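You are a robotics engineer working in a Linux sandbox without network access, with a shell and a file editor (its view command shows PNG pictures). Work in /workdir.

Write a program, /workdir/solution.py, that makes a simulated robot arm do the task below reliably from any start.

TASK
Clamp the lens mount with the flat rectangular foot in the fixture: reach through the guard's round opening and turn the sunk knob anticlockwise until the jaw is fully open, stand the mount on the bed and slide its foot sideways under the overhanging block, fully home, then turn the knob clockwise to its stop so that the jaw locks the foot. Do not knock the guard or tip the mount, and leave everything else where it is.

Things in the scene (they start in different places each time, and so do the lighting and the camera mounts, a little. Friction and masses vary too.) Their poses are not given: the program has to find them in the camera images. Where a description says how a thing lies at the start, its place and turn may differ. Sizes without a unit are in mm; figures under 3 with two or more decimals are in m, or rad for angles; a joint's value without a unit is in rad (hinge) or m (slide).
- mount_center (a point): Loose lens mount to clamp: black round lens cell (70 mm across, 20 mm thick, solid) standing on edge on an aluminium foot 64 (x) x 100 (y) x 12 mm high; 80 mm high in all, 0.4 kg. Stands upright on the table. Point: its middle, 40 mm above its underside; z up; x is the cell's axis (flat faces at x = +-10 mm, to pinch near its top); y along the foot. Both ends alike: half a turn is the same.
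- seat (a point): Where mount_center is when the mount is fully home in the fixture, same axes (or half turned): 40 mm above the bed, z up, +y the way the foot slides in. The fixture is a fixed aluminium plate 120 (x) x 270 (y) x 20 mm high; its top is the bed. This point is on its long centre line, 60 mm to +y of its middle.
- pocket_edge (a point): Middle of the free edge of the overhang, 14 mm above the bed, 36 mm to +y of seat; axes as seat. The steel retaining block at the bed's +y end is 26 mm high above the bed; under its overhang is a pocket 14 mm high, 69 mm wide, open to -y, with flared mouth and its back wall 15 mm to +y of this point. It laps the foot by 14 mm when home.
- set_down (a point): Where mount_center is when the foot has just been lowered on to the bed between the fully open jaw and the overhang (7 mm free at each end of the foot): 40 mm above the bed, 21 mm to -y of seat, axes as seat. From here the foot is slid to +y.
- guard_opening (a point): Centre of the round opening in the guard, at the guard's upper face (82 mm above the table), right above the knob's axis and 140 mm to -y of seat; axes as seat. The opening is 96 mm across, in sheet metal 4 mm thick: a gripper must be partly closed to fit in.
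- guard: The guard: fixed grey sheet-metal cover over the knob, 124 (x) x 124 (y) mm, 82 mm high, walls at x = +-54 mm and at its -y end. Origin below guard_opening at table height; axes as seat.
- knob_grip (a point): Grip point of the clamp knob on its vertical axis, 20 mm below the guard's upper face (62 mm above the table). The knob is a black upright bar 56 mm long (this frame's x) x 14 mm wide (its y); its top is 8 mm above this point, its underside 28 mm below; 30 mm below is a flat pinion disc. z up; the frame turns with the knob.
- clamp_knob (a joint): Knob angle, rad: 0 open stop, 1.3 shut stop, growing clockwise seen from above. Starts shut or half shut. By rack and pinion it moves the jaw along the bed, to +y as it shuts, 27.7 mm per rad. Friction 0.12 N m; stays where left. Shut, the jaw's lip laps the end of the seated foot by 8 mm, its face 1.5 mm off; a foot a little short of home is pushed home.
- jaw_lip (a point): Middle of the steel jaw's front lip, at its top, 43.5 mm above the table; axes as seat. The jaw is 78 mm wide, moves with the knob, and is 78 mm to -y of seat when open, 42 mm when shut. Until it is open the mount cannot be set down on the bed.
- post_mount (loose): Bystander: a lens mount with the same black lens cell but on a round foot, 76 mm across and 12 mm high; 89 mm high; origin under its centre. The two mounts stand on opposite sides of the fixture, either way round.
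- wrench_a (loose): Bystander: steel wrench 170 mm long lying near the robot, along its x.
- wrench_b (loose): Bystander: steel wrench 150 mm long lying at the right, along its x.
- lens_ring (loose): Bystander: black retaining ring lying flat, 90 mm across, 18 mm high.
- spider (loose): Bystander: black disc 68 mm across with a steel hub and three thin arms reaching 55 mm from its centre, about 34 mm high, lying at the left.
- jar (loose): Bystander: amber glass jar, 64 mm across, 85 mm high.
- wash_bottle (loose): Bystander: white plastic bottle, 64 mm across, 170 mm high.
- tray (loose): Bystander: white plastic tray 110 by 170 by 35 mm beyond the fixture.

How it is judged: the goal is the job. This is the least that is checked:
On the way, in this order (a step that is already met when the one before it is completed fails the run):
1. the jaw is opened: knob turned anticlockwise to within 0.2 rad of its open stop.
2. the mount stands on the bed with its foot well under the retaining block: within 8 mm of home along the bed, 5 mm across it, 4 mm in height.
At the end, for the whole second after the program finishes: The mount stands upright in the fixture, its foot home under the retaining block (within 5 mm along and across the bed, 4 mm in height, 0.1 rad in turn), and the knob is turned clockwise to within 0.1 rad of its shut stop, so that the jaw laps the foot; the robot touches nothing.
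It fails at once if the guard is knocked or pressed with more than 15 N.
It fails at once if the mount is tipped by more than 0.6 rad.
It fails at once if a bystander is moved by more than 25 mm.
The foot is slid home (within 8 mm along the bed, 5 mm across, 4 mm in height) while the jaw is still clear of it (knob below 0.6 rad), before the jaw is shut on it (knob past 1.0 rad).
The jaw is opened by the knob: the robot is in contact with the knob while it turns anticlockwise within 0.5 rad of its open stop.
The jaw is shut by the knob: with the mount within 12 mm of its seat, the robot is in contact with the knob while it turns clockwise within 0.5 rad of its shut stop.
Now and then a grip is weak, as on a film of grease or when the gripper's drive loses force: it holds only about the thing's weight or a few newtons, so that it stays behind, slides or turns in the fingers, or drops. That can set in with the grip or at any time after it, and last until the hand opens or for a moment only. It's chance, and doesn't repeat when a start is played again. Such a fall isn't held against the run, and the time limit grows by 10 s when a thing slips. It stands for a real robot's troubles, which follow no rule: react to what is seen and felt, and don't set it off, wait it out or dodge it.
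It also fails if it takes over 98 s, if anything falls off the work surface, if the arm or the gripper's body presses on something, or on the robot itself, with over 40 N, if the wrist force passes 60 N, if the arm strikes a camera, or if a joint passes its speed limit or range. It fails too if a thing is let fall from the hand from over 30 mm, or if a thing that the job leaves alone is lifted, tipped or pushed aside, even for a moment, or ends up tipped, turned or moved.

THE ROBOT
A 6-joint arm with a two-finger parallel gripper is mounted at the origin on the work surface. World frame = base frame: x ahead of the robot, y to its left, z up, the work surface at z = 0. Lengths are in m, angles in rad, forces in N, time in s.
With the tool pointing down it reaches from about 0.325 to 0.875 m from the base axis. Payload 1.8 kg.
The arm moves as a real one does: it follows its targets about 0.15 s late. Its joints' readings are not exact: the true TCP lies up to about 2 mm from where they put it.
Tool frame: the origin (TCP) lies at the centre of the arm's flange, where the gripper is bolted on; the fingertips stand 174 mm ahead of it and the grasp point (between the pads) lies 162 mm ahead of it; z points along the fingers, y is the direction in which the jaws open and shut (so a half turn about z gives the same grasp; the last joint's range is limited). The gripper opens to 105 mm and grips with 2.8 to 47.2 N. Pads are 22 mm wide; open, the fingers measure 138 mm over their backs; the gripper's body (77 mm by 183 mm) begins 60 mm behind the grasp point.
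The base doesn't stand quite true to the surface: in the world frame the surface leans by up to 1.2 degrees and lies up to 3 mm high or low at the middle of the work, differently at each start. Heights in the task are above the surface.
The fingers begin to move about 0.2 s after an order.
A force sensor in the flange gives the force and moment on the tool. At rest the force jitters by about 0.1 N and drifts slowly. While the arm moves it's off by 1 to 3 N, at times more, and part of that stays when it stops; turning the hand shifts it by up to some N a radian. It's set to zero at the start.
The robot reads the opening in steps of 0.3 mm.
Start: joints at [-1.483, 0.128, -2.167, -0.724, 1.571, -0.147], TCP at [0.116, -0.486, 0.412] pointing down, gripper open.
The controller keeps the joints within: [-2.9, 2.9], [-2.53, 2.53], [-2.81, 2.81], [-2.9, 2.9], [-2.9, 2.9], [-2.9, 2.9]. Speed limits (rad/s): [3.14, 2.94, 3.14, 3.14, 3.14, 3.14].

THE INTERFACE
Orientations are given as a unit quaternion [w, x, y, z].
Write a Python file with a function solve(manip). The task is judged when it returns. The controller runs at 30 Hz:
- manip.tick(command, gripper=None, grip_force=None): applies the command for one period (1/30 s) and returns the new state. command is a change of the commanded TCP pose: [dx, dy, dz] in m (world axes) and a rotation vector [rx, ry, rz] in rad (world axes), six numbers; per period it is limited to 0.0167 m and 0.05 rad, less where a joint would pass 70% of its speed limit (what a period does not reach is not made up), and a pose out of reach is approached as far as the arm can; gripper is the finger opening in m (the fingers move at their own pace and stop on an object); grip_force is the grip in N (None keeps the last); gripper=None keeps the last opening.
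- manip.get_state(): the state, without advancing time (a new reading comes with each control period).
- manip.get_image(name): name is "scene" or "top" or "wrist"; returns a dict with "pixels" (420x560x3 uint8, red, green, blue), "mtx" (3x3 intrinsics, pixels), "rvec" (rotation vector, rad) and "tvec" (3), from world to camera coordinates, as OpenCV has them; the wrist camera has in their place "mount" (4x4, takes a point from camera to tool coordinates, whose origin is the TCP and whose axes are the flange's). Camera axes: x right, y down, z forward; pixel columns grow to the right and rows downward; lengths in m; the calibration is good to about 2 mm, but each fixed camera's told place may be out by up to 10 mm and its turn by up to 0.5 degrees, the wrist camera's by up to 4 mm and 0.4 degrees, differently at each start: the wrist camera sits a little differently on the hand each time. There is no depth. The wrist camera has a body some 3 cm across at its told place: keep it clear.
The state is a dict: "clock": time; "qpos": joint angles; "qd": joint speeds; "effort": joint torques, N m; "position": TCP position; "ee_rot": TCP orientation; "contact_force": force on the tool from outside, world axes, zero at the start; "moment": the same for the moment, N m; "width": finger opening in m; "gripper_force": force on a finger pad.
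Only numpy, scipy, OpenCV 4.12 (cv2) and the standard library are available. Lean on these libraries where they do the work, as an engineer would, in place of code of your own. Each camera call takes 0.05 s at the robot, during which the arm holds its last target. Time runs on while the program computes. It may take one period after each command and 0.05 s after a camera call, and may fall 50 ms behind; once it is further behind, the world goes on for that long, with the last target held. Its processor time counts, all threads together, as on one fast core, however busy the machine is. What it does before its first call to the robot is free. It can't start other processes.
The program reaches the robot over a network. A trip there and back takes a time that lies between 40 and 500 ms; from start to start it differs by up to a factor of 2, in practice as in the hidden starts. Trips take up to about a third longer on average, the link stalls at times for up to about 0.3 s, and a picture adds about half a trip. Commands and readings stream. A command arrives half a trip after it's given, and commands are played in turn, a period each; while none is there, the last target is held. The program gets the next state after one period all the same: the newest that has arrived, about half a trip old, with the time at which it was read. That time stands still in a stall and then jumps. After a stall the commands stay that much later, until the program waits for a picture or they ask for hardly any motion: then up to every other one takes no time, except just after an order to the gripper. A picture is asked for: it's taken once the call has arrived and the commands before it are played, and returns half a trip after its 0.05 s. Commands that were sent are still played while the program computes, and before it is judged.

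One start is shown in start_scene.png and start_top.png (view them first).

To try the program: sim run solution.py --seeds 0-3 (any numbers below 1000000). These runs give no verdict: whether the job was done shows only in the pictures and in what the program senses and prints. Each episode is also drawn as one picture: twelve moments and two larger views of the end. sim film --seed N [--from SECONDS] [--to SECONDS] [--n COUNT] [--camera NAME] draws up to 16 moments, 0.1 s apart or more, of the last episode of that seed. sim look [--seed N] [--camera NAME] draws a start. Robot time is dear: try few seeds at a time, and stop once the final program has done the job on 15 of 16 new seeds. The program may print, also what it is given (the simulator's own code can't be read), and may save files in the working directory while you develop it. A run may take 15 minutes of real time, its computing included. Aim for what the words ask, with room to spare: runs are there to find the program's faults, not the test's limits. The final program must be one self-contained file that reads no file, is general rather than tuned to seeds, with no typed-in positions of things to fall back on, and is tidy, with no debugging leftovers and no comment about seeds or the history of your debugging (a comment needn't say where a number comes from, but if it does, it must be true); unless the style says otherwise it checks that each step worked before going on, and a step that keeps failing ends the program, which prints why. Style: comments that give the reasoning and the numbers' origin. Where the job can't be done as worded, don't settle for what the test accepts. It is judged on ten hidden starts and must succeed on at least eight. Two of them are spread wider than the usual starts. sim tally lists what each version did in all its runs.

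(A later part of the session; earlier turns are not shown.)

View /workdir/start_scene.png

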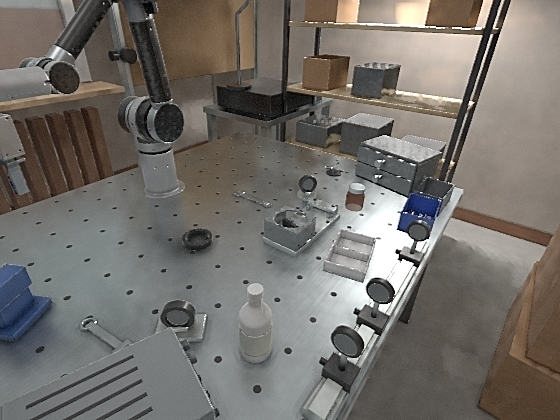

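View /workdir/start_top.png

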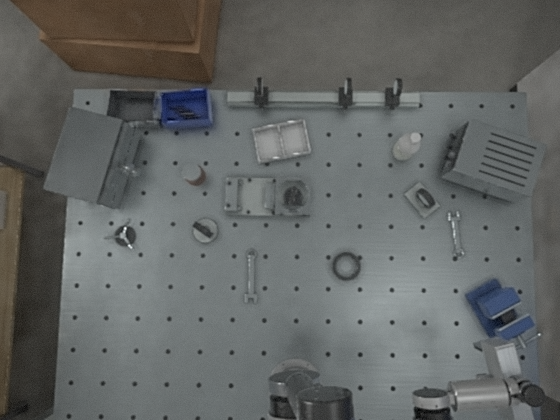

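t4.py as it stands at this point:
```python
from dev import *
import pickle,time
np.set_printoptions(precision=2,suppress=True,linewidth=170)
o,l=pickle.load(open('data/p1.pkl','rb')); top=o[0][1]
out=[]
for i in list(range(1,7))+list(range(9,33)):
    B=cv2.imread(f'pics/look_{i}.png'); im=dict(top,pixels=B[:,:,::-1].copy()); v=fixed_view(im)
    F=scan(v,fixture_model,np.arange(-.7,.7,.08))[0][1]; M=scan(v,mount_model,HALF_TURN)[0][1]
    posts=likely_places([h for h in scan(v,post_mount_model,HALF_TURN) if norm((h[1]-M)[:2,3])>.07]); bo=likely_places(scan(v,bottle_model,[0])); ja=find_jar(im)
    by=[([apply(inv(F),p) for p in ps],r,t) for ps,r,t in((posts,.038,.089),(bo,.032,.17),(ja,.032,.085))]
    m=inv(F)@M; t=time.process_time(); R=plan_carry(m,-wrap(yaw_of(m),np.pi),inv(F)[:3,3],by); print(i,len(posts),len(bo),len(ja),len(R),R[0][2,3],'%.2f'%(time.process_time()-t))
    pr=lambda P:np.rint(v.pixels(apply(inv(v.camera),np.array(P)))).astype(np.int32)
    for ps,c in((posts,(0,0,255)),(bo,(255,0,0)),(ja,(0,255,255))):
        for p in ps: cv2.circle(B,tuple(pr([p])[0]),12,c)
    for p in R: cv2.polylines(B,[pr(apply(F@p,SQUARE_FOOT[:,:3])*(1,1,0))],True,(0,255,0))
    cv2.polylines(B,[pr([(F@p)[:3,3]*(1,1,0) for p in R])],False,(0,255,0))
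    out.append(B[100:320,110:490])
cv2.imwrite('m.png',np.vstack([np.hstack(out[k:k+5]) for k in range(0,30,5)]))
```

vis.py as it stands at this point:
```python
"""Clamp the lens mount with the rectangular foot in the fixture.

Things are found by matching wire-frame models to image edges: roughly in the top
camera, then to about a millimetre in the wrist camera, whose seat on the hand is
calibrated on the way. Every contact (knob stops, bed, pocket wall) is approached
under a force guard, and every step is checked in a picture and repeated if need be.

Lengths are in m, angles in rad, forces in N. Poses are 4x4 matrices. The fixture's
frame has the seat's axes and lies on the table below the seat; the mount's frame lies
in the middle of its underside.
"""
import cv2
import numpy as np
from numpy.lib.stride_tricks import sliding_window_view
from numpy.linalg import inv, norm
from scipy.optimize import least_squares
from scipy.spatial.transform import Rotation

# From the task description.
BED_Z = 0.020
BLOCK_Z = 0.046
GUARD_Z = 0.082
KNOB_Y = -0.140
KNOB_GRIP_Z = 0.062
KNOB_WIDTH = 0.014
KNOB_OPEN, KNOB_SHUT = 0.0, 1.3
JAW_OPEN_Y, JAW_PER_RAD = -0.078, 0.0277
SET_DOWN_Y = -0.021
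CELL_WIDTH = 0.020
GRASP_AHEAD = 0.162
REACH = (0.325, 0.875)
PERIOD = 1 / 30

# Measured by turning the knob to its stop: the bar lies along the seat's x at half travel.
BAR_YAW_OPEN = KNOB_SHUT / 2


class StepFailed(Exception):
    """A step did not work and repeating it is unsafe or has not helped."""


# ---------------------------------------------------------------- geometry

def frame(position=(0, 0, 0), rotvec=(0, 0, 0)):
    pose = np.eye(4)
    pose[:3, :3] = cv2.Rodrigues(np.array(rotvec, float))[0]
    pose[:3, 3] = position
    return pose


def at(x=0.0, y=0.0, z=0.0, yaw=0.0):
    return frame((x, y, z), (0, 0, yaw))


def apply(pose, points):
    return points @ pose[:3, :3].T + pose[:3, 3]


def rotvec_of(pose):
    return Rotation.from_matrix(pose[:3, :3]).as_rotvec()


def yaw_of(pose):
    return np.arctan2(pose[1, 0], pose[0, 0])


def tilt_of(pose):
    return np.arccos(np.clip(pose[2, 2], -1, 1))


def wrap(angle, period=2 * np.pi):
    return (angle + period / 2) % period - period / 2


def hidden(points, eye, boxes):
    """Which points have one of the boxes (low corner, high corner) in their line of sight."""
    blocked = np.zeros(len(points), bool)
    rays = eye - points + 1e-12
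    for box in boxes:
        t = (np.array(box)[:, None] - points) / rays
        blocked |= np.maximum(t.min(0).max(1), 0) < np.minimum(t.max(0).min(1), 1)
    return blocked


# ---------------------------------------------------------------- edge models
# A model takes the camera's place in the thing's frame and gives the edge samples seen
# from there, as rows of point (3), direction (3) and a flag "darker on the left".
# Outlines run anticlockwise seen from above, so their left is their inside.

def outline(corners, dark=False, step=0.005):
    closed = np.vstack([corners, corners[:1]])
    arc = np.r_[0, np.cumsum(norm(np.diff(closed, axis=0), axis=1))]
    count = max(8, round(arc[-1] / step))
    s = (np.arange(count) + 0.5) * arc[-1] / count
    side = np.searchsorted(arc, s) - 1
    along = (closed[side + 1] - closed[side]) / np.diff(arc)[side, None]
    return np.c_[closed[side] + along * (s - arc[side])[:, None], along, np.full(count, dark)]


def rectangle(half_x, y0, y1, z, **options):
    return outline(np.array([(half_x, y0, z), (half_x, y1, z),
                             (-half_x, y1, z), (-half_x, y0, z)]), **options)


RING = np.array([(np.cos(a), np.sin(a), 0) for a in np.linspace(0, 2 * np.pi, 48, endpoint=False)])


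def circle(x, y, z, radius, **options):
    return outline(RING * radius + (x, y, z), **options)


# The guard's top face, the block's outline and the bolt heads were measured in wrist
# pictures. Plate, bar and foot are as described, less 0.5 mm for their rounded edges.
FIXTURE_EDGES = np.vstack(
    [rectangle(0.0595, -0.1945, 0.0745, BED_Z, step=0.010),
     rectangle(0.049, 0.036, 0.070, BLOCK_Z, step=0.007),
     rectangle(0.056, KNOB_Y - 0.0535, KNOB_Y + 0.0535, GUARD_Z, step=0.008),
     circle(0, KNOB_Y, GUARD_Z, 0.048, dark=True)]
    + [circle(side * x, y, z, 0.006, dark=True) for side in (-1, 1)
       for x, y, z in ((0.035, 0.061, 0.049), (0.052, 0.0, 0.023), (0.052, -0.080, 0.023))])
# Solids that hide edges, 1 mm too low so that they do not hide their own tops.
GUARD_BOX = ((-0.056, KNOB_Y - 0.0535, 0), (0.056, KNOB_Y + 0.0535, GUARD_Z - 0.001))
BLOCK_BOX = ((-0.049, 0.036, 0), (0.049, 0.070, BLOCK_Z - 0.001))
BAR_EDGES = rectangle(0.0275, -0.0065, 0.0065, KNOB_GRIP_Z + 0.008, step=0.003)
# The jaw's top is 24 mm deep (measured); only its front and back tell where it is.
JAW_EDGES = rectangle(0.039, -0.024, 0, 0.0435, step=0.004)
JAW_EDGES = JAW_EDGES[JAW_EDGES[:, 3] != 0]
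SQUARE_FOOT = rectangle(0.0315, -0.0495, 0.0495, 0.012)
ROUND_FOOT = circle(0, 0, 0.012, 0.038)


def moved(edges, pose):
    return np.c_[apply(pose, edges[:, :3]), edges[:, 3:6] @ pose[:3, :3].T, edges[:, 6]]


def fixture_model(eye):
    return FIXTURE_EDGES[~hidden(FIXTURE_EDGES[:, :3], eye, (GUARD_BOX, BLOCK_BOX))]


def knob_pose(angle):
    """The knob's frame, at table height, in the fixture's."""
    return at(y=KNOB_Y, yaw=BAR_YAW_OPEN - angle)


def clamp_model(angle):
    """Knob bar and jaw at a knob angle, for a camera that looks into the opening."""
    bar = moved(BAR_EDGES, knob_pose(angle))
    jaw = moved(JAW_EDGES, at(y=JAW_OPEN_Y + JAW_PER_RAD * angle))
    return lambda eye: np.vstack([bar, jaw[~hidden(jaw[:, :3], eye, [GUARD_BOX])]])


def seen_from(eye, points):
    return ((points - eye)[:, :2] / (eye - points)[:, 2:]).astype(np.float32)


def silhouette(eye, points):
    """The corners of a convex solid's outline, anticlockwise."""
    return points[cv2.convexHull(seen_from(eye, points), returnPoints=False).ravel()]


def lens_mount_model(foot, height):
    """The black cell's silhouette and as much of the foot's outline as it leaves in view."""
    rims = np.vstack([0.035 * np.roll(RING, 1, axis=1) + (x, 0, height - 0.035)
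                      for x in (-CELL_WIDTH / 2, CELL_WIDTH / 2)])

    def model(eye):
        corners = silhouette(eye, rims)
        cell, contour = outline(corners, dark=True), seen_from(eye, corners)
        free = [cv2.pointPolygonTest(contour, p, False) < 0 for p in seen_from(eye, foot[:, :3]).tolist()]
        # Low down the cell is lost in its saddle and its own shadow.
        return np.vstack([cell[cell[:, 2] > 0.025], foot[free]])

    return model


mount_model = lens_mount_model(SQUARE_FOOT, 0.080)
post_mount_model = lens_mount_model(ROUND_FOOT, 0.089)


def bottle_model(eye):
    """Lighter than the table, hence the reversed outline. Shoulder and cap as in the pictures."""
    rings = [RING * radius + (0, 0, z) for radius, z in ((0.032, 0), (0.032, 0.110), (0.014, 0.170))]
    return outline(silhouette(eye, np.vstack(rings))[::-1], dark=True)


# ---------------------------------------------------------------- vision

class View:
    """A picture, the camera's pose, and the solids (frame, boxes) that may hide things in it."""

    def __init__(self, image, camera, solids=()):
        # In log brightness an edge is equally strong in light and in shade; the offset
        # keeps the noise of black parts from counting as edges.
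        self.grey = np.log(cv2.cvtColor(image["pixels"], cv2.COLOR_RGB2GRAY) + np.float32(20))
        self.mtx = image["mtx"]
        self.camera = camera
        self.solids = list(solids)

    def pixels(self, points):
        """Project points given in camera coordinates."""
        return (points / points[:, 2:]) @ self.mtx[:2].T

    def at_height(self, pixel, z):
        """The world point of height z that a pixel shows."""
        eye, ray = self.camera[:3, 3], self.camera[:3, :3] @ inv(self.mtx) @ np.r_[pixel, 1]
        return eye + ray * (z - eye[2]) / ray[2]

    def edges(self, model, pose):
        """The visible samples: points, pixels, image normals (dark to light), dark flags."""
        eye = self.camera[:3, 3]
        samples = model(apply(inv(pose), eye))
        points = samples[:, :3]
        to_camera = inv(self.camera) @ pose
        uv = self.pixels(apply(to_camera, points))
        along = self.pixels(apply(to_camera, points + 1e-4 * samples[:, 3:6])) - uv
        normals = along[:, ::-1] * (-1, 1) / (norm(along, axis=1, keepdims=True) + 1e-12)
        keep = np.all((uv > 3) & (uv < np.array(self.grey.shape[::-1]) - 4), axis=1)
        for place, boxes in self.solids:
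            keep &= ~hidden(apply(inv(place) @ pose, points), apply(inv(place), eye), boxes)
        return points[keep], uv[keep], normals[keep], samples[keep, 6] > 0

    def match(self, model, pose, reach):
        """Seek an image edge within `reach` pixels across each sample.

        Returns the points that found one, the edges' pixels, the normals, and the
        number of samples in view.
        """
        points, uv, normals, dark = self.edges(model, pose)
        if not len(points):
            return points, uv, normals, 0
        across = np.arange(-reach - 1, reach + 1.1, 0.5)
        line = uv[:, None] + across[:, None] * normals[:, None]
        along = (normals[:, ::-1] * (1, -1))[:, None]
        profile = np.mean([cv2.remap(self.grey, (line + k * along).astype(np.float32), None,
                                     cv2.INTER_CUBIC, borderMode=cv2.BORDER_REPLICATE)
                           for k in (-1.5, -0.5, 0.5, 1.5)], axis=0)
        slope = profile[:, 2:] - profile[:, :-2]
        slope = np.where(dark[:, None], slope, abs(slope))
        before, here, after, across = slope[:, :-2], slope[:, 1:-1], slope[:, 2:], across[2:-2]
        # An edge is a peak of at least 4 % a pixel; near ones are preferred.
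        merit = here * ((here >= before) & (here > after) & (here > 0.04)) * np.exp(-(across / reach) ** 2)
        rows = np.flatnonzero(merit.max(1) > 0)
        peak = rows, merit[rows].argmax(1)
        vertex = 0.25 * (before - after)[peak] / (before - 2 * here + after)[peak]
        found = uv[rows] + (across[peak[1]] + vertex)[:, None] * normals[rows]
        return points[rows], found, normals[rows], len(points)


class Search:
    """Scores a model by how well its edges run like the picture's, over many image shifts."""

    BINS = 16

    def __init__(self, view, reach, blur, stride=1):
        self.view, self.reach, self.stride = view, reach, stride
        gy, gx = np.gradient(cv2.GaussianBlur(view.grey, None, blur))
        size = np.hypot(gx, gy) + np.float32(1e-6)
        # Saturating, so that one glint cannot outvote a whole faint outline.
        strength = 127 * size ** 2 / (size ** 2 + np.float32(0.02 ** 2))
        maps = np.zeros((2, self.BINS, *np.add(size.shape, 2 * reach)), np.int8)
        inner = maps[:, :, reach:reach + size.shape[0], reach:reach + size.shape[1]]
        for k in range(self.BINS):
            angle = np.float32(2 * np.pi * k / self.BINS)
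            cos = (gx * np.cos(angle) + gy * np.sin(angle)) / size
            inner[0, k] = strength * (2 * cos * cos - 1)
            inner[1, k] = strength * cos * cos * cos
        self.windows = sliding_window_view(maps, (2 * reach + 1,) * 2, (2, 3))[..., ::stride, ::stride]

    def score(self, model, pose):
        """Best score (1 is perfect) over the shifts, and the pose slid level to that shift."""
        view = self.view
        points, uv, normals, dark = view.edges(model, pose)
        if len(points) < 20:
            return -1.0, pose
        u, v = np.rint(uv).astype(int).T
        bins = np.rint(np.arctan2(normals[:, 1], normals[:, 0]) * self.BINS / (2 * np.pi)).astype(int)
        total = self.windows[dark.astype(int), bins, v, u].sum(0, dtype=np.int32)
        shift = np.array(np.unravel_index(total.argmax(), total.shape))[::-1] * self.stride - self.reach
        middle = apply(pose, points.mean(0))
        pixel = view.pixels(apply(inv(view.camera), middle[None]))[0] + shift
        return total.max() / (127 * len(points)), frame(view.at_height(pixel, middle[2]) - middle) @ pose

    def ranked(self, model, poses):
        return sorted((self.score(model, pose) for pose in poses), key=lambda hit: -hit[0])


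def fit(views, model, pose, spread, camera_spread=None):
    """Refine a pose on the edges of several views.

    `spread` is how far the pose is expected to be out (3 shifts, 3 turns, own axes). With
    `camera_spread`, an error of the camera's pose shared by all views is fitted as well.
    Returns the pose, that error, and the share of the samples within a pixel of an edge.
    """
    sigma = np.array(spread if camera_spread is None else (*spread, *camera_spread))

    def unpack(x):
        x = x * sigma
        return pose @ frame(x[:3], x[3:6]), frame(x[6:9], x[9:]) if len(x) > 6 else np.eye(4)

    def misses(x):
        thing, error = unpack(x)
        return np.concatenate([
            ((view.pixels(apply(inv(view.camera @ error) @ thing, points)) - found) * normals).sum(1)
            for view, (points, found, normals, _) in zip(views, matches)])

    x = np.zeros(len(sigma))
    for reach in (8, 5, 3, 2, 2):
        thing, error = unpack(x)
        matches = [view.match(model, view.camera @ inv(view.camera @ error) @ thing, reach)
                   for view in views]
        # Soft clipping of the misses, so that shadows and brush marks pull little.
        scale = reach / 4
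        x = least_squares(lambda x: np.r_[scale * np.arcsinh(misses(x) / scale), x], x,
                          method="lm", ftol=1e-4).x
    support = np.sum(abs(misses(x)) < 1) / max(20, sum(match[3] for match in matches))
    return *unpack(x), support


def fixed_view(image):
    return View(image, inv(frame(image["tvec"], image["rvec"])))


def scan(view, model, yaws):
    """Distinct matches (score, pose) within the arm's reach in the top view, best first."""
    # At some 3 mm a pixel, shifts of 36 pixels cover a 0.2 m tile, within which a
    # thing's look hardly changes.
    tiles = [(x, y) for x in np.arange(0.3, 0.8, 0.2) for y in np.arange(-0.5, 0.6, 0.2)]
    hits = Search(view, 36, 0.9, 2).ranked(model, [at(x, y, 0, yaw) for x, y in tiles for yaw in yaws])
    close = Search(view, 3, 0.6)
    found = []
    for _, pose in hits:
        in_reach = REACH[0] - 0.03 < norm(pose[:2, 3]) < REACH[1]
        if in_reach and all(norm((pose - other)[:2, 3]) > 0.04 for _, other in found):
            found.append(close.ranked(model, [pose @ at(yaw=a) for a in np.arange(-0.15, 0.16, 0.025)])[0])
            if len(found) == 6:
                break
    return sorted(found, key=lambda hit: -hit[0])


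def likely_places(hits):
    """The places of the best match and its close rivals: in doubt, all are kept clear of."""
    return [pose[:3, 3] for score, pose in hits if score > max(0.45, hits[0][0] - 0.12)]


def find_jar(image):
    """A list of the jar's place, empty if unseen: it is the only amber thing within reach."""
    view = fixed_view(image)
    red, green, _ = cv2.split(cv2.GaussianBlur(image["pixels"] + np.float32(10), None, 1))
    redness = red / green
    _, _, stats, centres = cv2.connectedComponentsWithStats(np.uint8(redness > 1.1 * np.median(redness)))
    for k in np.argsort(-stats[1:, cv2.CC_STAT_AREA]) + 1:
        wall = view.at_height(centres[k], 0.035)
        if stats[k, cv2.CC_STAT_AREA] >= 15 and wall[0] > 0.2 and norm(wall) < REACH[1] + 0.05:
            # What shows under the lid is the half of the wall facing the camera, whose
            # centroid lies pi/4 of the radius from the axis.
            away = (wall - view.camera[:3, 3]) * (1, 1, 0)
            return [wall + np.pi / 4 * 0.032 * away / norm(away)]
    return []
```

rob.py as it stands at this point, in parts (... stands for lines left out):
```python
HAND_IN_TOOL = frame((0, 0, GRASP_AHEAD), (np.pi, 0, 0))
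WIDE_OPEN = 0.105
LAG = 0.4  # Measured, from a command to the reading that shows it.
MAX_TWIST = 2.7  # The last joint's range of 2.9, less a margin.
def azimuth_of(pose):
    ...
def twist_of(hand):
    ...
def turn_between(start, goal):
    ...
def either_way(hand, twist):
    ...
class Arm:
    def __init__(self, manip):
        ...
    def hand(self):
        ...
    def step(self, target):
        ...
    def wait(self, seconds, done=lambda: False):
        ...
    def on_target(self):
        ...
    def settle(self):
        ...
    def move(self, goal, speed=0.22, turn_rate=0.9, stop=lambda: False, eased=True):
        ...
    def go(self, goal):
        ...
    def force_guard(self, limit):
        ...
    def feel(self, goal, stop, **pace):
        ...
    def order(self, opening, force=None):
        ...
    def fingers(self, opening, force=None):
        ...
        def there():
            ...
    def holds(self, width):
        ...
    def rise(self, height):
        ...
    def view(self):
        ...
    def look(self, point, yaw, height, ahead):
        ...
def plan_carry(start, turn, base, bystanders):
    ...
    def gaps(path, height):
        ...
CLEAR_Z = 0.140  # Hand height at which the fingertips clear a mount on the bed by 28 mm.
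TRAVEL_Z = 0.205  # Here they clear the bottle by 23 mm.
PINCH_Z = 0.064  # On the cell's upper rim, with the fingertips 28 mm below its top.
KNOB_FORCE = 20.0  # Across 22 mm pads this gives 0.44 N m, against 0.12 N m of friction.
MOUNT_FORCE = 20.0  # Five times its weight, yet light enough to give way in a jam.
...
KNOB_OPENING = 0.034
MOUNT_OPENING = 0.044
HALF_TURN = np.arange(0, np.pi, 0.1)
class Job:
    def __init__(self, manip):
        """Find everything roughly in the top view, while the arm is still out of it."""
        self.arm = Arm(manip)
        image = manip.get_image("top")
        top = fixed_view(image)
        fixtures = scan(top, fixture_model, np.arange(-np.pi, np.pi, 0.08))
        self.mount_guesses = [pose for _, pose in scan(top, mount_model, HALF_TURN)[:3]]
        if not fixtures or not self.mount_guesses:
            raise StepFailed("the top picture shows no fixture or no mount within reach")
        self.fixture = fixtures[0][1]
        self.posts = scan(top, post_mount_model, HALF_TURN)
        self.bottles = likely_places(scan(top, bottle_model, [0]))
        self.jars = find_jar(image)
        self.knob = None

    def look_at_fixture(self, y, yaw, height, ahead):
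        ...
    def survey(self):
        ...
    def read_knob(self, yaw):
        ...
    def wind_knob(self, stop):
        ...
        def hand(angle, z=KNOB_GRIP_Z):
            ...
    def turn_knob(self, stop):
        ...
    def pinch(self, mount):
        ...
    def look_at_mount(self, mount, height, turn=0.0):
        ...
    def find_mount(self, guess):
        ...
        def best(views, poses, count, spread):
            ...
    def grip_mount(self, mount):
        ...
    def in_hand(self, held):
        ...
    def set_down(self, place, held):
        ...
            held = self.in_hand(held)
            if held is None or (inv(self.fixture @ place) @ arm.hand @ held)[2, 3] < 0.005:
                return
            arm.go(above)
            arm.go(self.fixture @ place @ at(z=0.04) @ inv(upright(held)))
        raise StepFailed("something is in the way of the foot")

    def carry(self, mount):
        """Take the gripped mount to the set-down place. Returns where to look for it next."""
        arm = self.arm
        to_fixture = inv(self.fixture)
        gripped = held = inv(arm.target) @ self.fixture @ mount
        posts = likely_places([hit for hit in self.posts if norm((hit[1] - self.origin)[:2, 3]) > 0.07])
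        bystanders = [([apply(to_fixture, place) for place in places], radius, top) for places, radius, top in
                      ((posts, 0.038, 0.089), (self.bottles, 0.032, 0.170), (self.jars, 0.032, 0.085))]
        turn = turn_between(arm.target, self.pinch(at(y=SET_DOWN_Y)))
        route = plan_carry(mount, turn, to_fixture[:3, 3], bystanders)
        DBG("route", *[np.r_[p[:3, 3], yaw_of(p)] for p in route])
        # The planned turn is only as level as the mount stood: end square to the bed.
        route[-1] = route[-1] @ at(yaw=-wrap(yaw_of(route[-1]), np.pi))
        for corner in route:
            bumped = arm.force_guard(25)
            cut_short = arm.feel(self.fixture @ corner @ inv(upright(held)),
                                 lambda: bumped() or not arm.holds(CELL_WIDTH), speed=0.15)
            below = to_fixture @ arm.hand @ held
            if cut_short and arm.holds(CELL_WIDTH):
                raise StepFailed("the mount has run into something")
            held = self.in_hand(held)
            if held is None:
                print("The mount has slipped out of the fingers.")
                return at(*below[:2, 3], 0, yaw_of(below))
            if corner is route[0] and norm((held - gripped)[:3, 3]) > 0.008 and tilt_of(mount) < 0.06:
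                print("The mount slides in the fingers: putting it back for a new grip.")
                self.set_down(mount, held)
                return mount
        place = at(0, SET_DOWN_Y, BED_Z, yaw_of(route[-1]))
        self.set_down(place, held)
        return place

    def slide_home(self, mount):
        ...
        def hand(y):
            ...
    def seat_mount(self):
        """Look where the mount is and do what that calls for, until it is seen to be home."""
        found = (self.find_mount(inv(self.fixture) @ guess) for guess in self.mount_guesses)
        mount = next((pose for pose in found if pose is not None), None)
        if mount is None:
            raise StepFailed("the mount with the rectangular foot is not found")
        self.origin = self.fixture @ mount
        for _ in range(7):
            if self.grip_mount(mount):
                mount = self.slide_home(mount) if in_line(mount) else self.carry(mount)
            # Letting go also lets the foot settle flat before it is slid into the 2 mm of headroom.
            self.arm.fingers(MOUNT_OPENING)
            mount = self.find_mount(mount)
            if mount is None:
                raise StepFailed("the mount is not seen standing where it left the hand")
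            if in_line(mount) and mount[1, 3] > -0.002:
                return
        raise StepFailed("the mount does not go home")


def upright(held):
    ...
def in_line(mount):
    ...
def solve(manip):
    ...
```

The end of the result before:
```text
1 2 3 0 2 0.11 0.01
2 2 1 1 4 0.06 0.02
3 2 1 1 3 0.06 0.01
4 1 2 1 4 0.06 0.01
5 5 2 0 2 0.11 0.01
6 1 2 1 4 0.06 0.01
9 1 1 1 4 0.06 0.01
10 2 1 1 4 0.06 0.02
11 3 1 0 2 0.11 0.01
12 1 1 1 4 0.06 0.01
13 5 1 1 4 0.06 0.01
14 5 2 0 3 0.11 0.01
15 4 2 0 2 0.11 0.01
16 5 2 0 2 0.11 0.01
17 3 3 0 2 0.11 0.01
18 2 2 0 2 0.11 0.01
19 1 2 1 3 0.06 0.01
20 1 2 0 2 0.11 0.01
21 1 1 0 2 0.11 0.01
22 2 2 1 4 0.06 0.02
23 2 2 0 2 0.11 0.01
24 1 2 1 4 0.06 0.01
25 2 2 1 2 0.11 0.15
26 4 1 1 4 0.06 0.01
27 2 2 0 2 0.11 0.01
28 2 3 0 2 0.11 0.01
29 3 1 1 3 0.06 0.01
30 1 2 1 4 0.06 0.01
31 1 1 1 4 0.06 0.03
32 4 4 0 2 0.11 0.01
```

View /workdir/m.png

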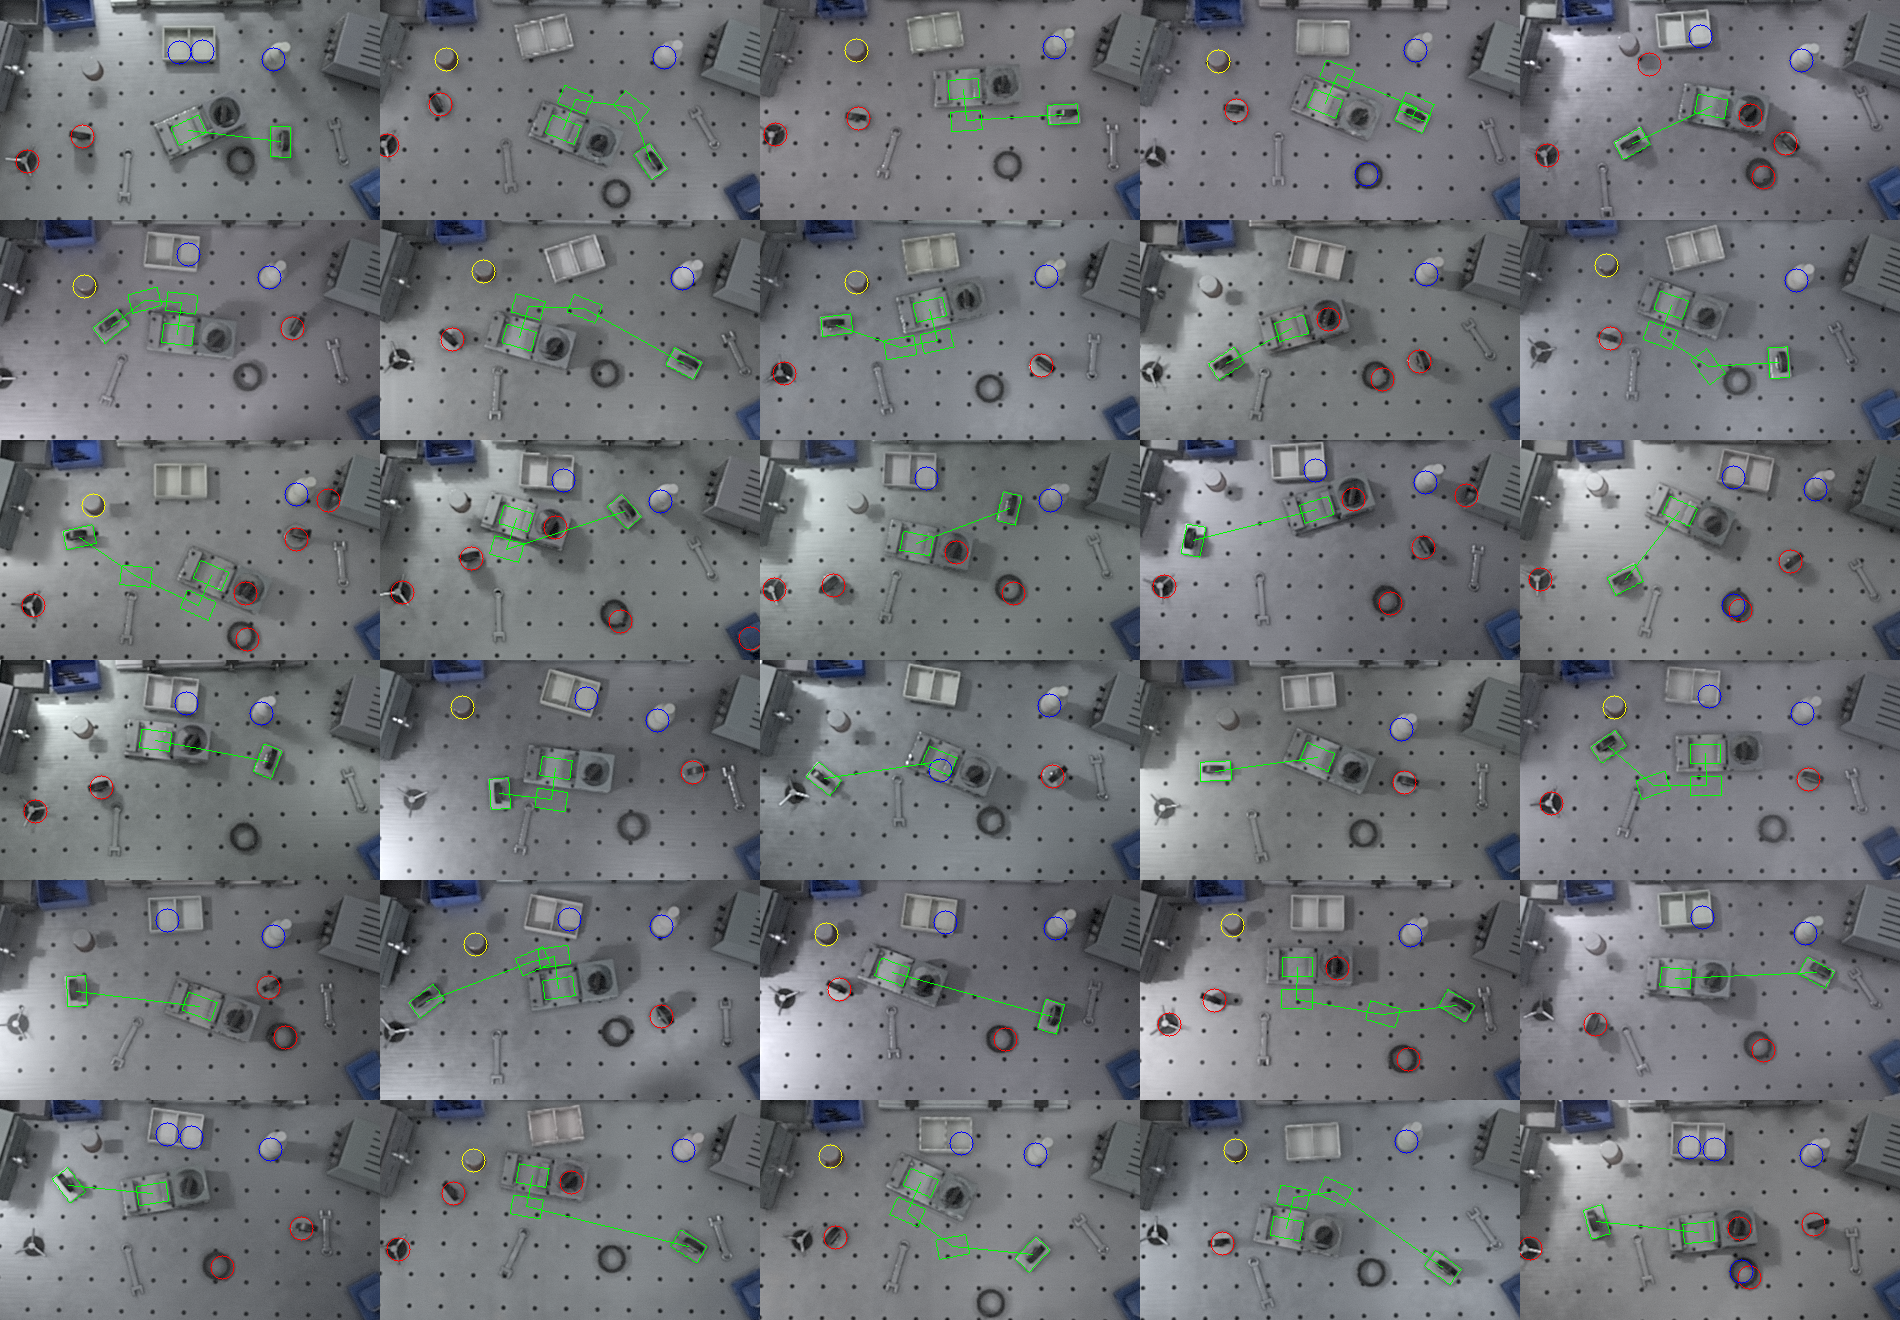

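```bash
cd /workdir; python3 - <<'E'
s=open('vis.py').read()
a=s.index('def likely_places')
s=s[:a]+'''def find_jar(image):
    """A list of the jar's place, empty if unseen: it is the only amber thing within reach."""
    view = fixed_view(image)
    red, green, _ = cv2.split(cv2.GaussianBlur(image["pixels"] + np.float32(10), None, 2))
    spots = np.mgrid[0.25:0.85:0.004, -0.6:0.6:0.004, 0.03:0.031].reshape(3, -1).T
    spots = spots[norm(spots, axis=1) < REACH[1] + 0.05]
    u, v = np.rint(view.pixels(apply(inv(view.camera), spots))).astype(int).T
    redness = (red / green)[v, u]
    JD(redness.max()/np.median(redness), redness[norm(spots-spots[redness.argmax()],axis=1)>.07].max()/np.median(redness))
    if redness.max() < 1.05 * np.median(redness):
        return []
    # What shows under the lid is the wall facing the camera; the axis lies behind it.
    wall = spots[redness.argmax()]
    away = (wall - view.camera[:3, 3]) * (1, 1, 0)
    return [wall + 0.030 * away / norm(away)]
'''
open('vis.py','w').write(s)
s=open('rob.py').read()
s=s.replace("self.bottles = likely_places(scan(top, bottle_model, [0]))","self.bottles = scan(top, bottle_model, [0])")
a=s.index("        posts = likely_places"); b=s.index("        turn = turn_between(arm.target, self.pinch")
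s=s[:a]+s[b:]
s=s.replace("to_fixture[:3, 3], bystanders)","to_fixture[:3, 3], self.tall_bystanders())")
s=s.replace('''    def carry(self''','''    def tall_bystanders(self):
        """Rows of (possible places, radius, height) for the things a low route could meet."""
        to_fixture = inv(self.fixture)

        def likely(hits):
            # Matches on the fixture or the mount are false. Of the rest, the best one's
            # close rivals are kept clear of too.
            hits = [(score, (to_fixture @ pose)[:3, 3]) for score, pose in hits]
            hits = [(score, place) for score, place in hits if norm(place - self.mount_start[:3, 3]) > 0.07
                    and np.any(abs(place[:2] - (0, -0.06)) > (0.06, 0.135))]
            return [place for score, place in hits if score > max(0.45, hits[0][0] - 0.12)]

        return [(likely(self.posts), 0.038, 0.089), (likely(self.bottles), 0.032, 0.170),
                ([apply(to_fixture, place) for place in self.jars], 0.032, 0.085)]

    def carry(self''').replace("self.origin = self.fixture @ mount","self.mount_start = mount").replace("self.knob = None","self.knob = self.mount_start = None")
open('rob.py','w').write(s)
s=open('t4.py').read()
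a=s.index("    posts=");b=s.index("    m=inv")
s=s[:a]+'''    J=Job.__new__(Job); J.fixture=F; J.mount_start=inv(F)@M; J.posts=scan(v,post_mount_model,HALF_TURN); J.bottles=scan(v,bottle_model,[0]); J.jars=find_jar(im)
    by=J.tall_bystanders(); posts,bo,ja=[[apply(F,p) for p in b[0]] for b in by]
'''+s[b:]
open('t4.py','w').write(s)
E
cat vis.py rob.py wrapdbg.py > dev.py; echo 'JD=lambda *a:print(np.round(a,3),end=" ")' >> dev.py; python3 t4.py; sed -i '/JD(/d' vis.py;  cat vis.py rob.py wrapdbg.py > dev.py; sim run dev.py --seeds 0,5
```

View /workdir/m.png

```text
[1.08 1.02] 1 2 3 1 3 0.06 0.01
[1.17 1.01] 2 2 1 1 4 0.06 0.03
[1.14 1.03] 3 2 1 1 3 0.06 0.01
[1.15 1.01] 4 1 2 1 4 0.06 0.01
[1.06 1.01] 5 4 2 1 3 0.06 0.01
[1.1 1. ] 6 1 2 1 4 0.06 0.01
[1.12 1.02] 9 1 1 1 4 0.06 0.01
[1.12 1.02] 10 2 1 1 4 0.06 0.02
[1.08 1.04] 11 2 1 1 4 0.06 0.01
[1.11 1.03] 12 1 1 1 4 0.06 0.01
[1.09 1.01] 13 4 1 1 4 0.06 0.01
[1.07 1.03] 14 4 2 1 3 0.11 0.21
[1.04 1.04] 15 3 2 0 2 0.11 0.01
[1.07 1.01] 16 4 2 1 4 0.06 0.02
[1.03 1.03] 17 3 3 0 2 0.11 0.01
[1.08 1.03] 18 2 2 1 4 0.06 0.02
[1.11 1.01] 19 1 2 1 3 0.06 0.01
[1.07 1.04] 20 1 1 1 3 0.06 0.01
[1.06 1.02] 21 1 1 1 3 0.06 0.01
[1.12 1.01] 22 2 2 1 4 0.06 0.02
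[1.06 1.02] 23 2 2 1 3 0.06 0.01
[1.11 1.02] 24 1 2 1 4 0.06 0.01
[1.09 1.  ] 25 2 2 1 2 0.11 0.16
[1.09 1.01] 26 3 1 1 3 0.06 0.01
[1.04 1.01] 27 2 2 0 2 0.11 0.01
[1.08 1.02] 28 2 3 1 4 0.06 0.03
[1.13 1.07] 29 2 1 1 3 0.06 0.01
[1.19 1.01] 30 1 2 1 4 0.06 0.01
[1.13 1.03] 31 1 1 1 4 0.06 0.03
[1.06 1.01] 32 3 4 1 4 0.06 0.01
seed 0: ran (60.06 s, 1.73 s of it while the program computed)
  peaks (forces smoothed over 0.04 s; joint_speed as a share of its limit): {'wrist_N': 10.35, 'joint_speed': 0.59}
  printed:
    10.3 survey [ 0.5365 -0.0725  0.0007] [-0.0026 -0.0048] -0.433 [-0.0033 -0.0018 -0.0002] [-0.0004  0.0038 -0.0012] 0.8466
    11.6 knob 0.6988 0.577
    14.9 knob grip 0.014 [ 0.0006 -0.0002  0.0011]
    18.0 turned True -0.059 0.0149
    20.4 knob -0.0203 0.6635
    22.6 mount [ 0.0079 -0.2709 -0.0015] [ 0.0045 -0.0022] 2.7525 0.6832 0.9469 [-0.  0. -0.]
    26.2 grip 0.02 19.9822 [ 0.0007 -0.      0.0008]
    26.2 route [ 0.0079 -0.2709  0.06    2.7525] [ 0.15  -0.3    0.06   2.947] [ 0.105  -0.021   0.06   -3.1416] [ 0.     -0.021   0.06   -3.1416]
    27.3 in hand [ 0.0002 -0.0002 -0.0654] [-0.0174 -0.0015] 0.8136 19.9753
    29.1 in hand [-0.0002  0.     -0.0667] [-0.0174 -0.0037] 0.8644 19.9755
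    32.0 in hand [ 0.0003  0.0002 -0.0669] [-0.0301 -0.0058] 0.8644 19.9758
    33.7 in hand [ 0.0035 -0.     -0.0645] [-0.079  -0.0049] 0.8644 19.9753
    36.4 down True [-0.0001  0.      0.0038]
    38.4 mount [-0.0007 -0.0213  0.0202] [ 0.0034 -0.0009] -3.1289 0.8126 0.8739 [ 0.0005 -0.0002 -0.0006]
    41.7 grip 0.02 19.9703 [ 0.0007 -0.0001  0.0009]
    46.0 slid False [0.0005 0.0017 0.0852]
    47.9 mount [-0.0004  0.0009  0.02  ] [0.0036 0.0004] 0.0031 0.6882 0.8316 [ 0.0006  0.     -0.0006]
    52.1 knob grip 0.014 [ 0.     -0.0003  0.0008]
    56.2 turned True -0.0519 0.0146
    58.4 knob 1.2866 0.6618
    Done: the mount was seen home, and the knob felt and seen at its shut stop.
    /workdir/data/r88686210.pkl
seed 5: ran (70.89 s, 1.8 s of it while the program computed)
  peaks (forces smoothed over 0.04 s; joint_speed as a share of its limit): {'wrist_N': 15.04, 'joint_speed': 0.44}
  printed:
    10.9 survey [ 0.5434 -0.0129 -0.0029] [-0.0019 -0.0085] -0.2043 [ 0.0011  0.0034 -0.0004] [ 0.0046 -0.0104  0.0057] 0.5356
    19.3 survey [ 0.5418 -0.0105 -0.0038] [ 0.0091 -0.0114] -0.1933 [-0.0026  0.0036 -0.0007] [-0.0002 -0.0008 -0.0033] 0.843
    20.7 knob 1.2686 0.6707
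    24.5 knob grip 0.014 [ 0.0007 -0.0001  0.0011]
    28.7 turned True -0.0572 0.0146
    31.1 knob -0.02 0.6955
    34.4 mount [-0.1616  0.2062 -0.0001] [-0.0018 -0.002 ] 0.7096 0.7379 0.9646 [ 0. -0. -0.]
    38.3 grip 0.02 19.9738 [0.0003 0.0001 0.0009]
    38.3 route [-0.1616  0.2062  0.06    0.7096] [-0.105 -0.021  0.06  -0.   ] [ 0.    -0.021  0.06  -0.   ]
    39.4 in hand [-0.0011 -0.0004 -0.0657] [-0.0247  0.0002] 0.9091 19.968
    41.9 in hand [ 0.0001 -0.0006 -0.0644] [-0.0405  0.0046] 0.9107 19.9679
    43.5 in hand [ 0.0019 -0.0006 -0.0643] [-0.0443  0.0049] 0.8393 19.9682
    47.0 down True [-0.0001  0.      0.0003]
    49.0 mount [ 0.0005 -0.0236  0.0207] [-0.0008 -0.0001] -0.0014 0.8236 0.9115 [ 0.0002  0.0005 -0.0002]
    52.3 grip 0.02 19.9842 [-0.0001 -0.0002  0.0008]
    56.4 slid True [-0.0023  0.001   0.0858]
    58.4 mount [-0.0025  0.0016  0.0207] [-0.0016  0.001 ] 3.1365 0.5803 0.8936 [ 0.0003 -0.0002 -0.0003]
    62.7 knob grip 0.014 [ 0.0002 -0.0004  0.0011]
    66.8 turned True -0.052 0.0146
    69.1 knob 1.2713 0.6837
    Done: the mount was seen home, and the knob felt and seen at its shut stop.
    /workdir/data/r88692020.pkl
seed 0 drawn, picture: /workdir/pics/film_6_0.png
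seed 5 drawn, picture: /workdir/pics/film_6_5.png
2 run
```

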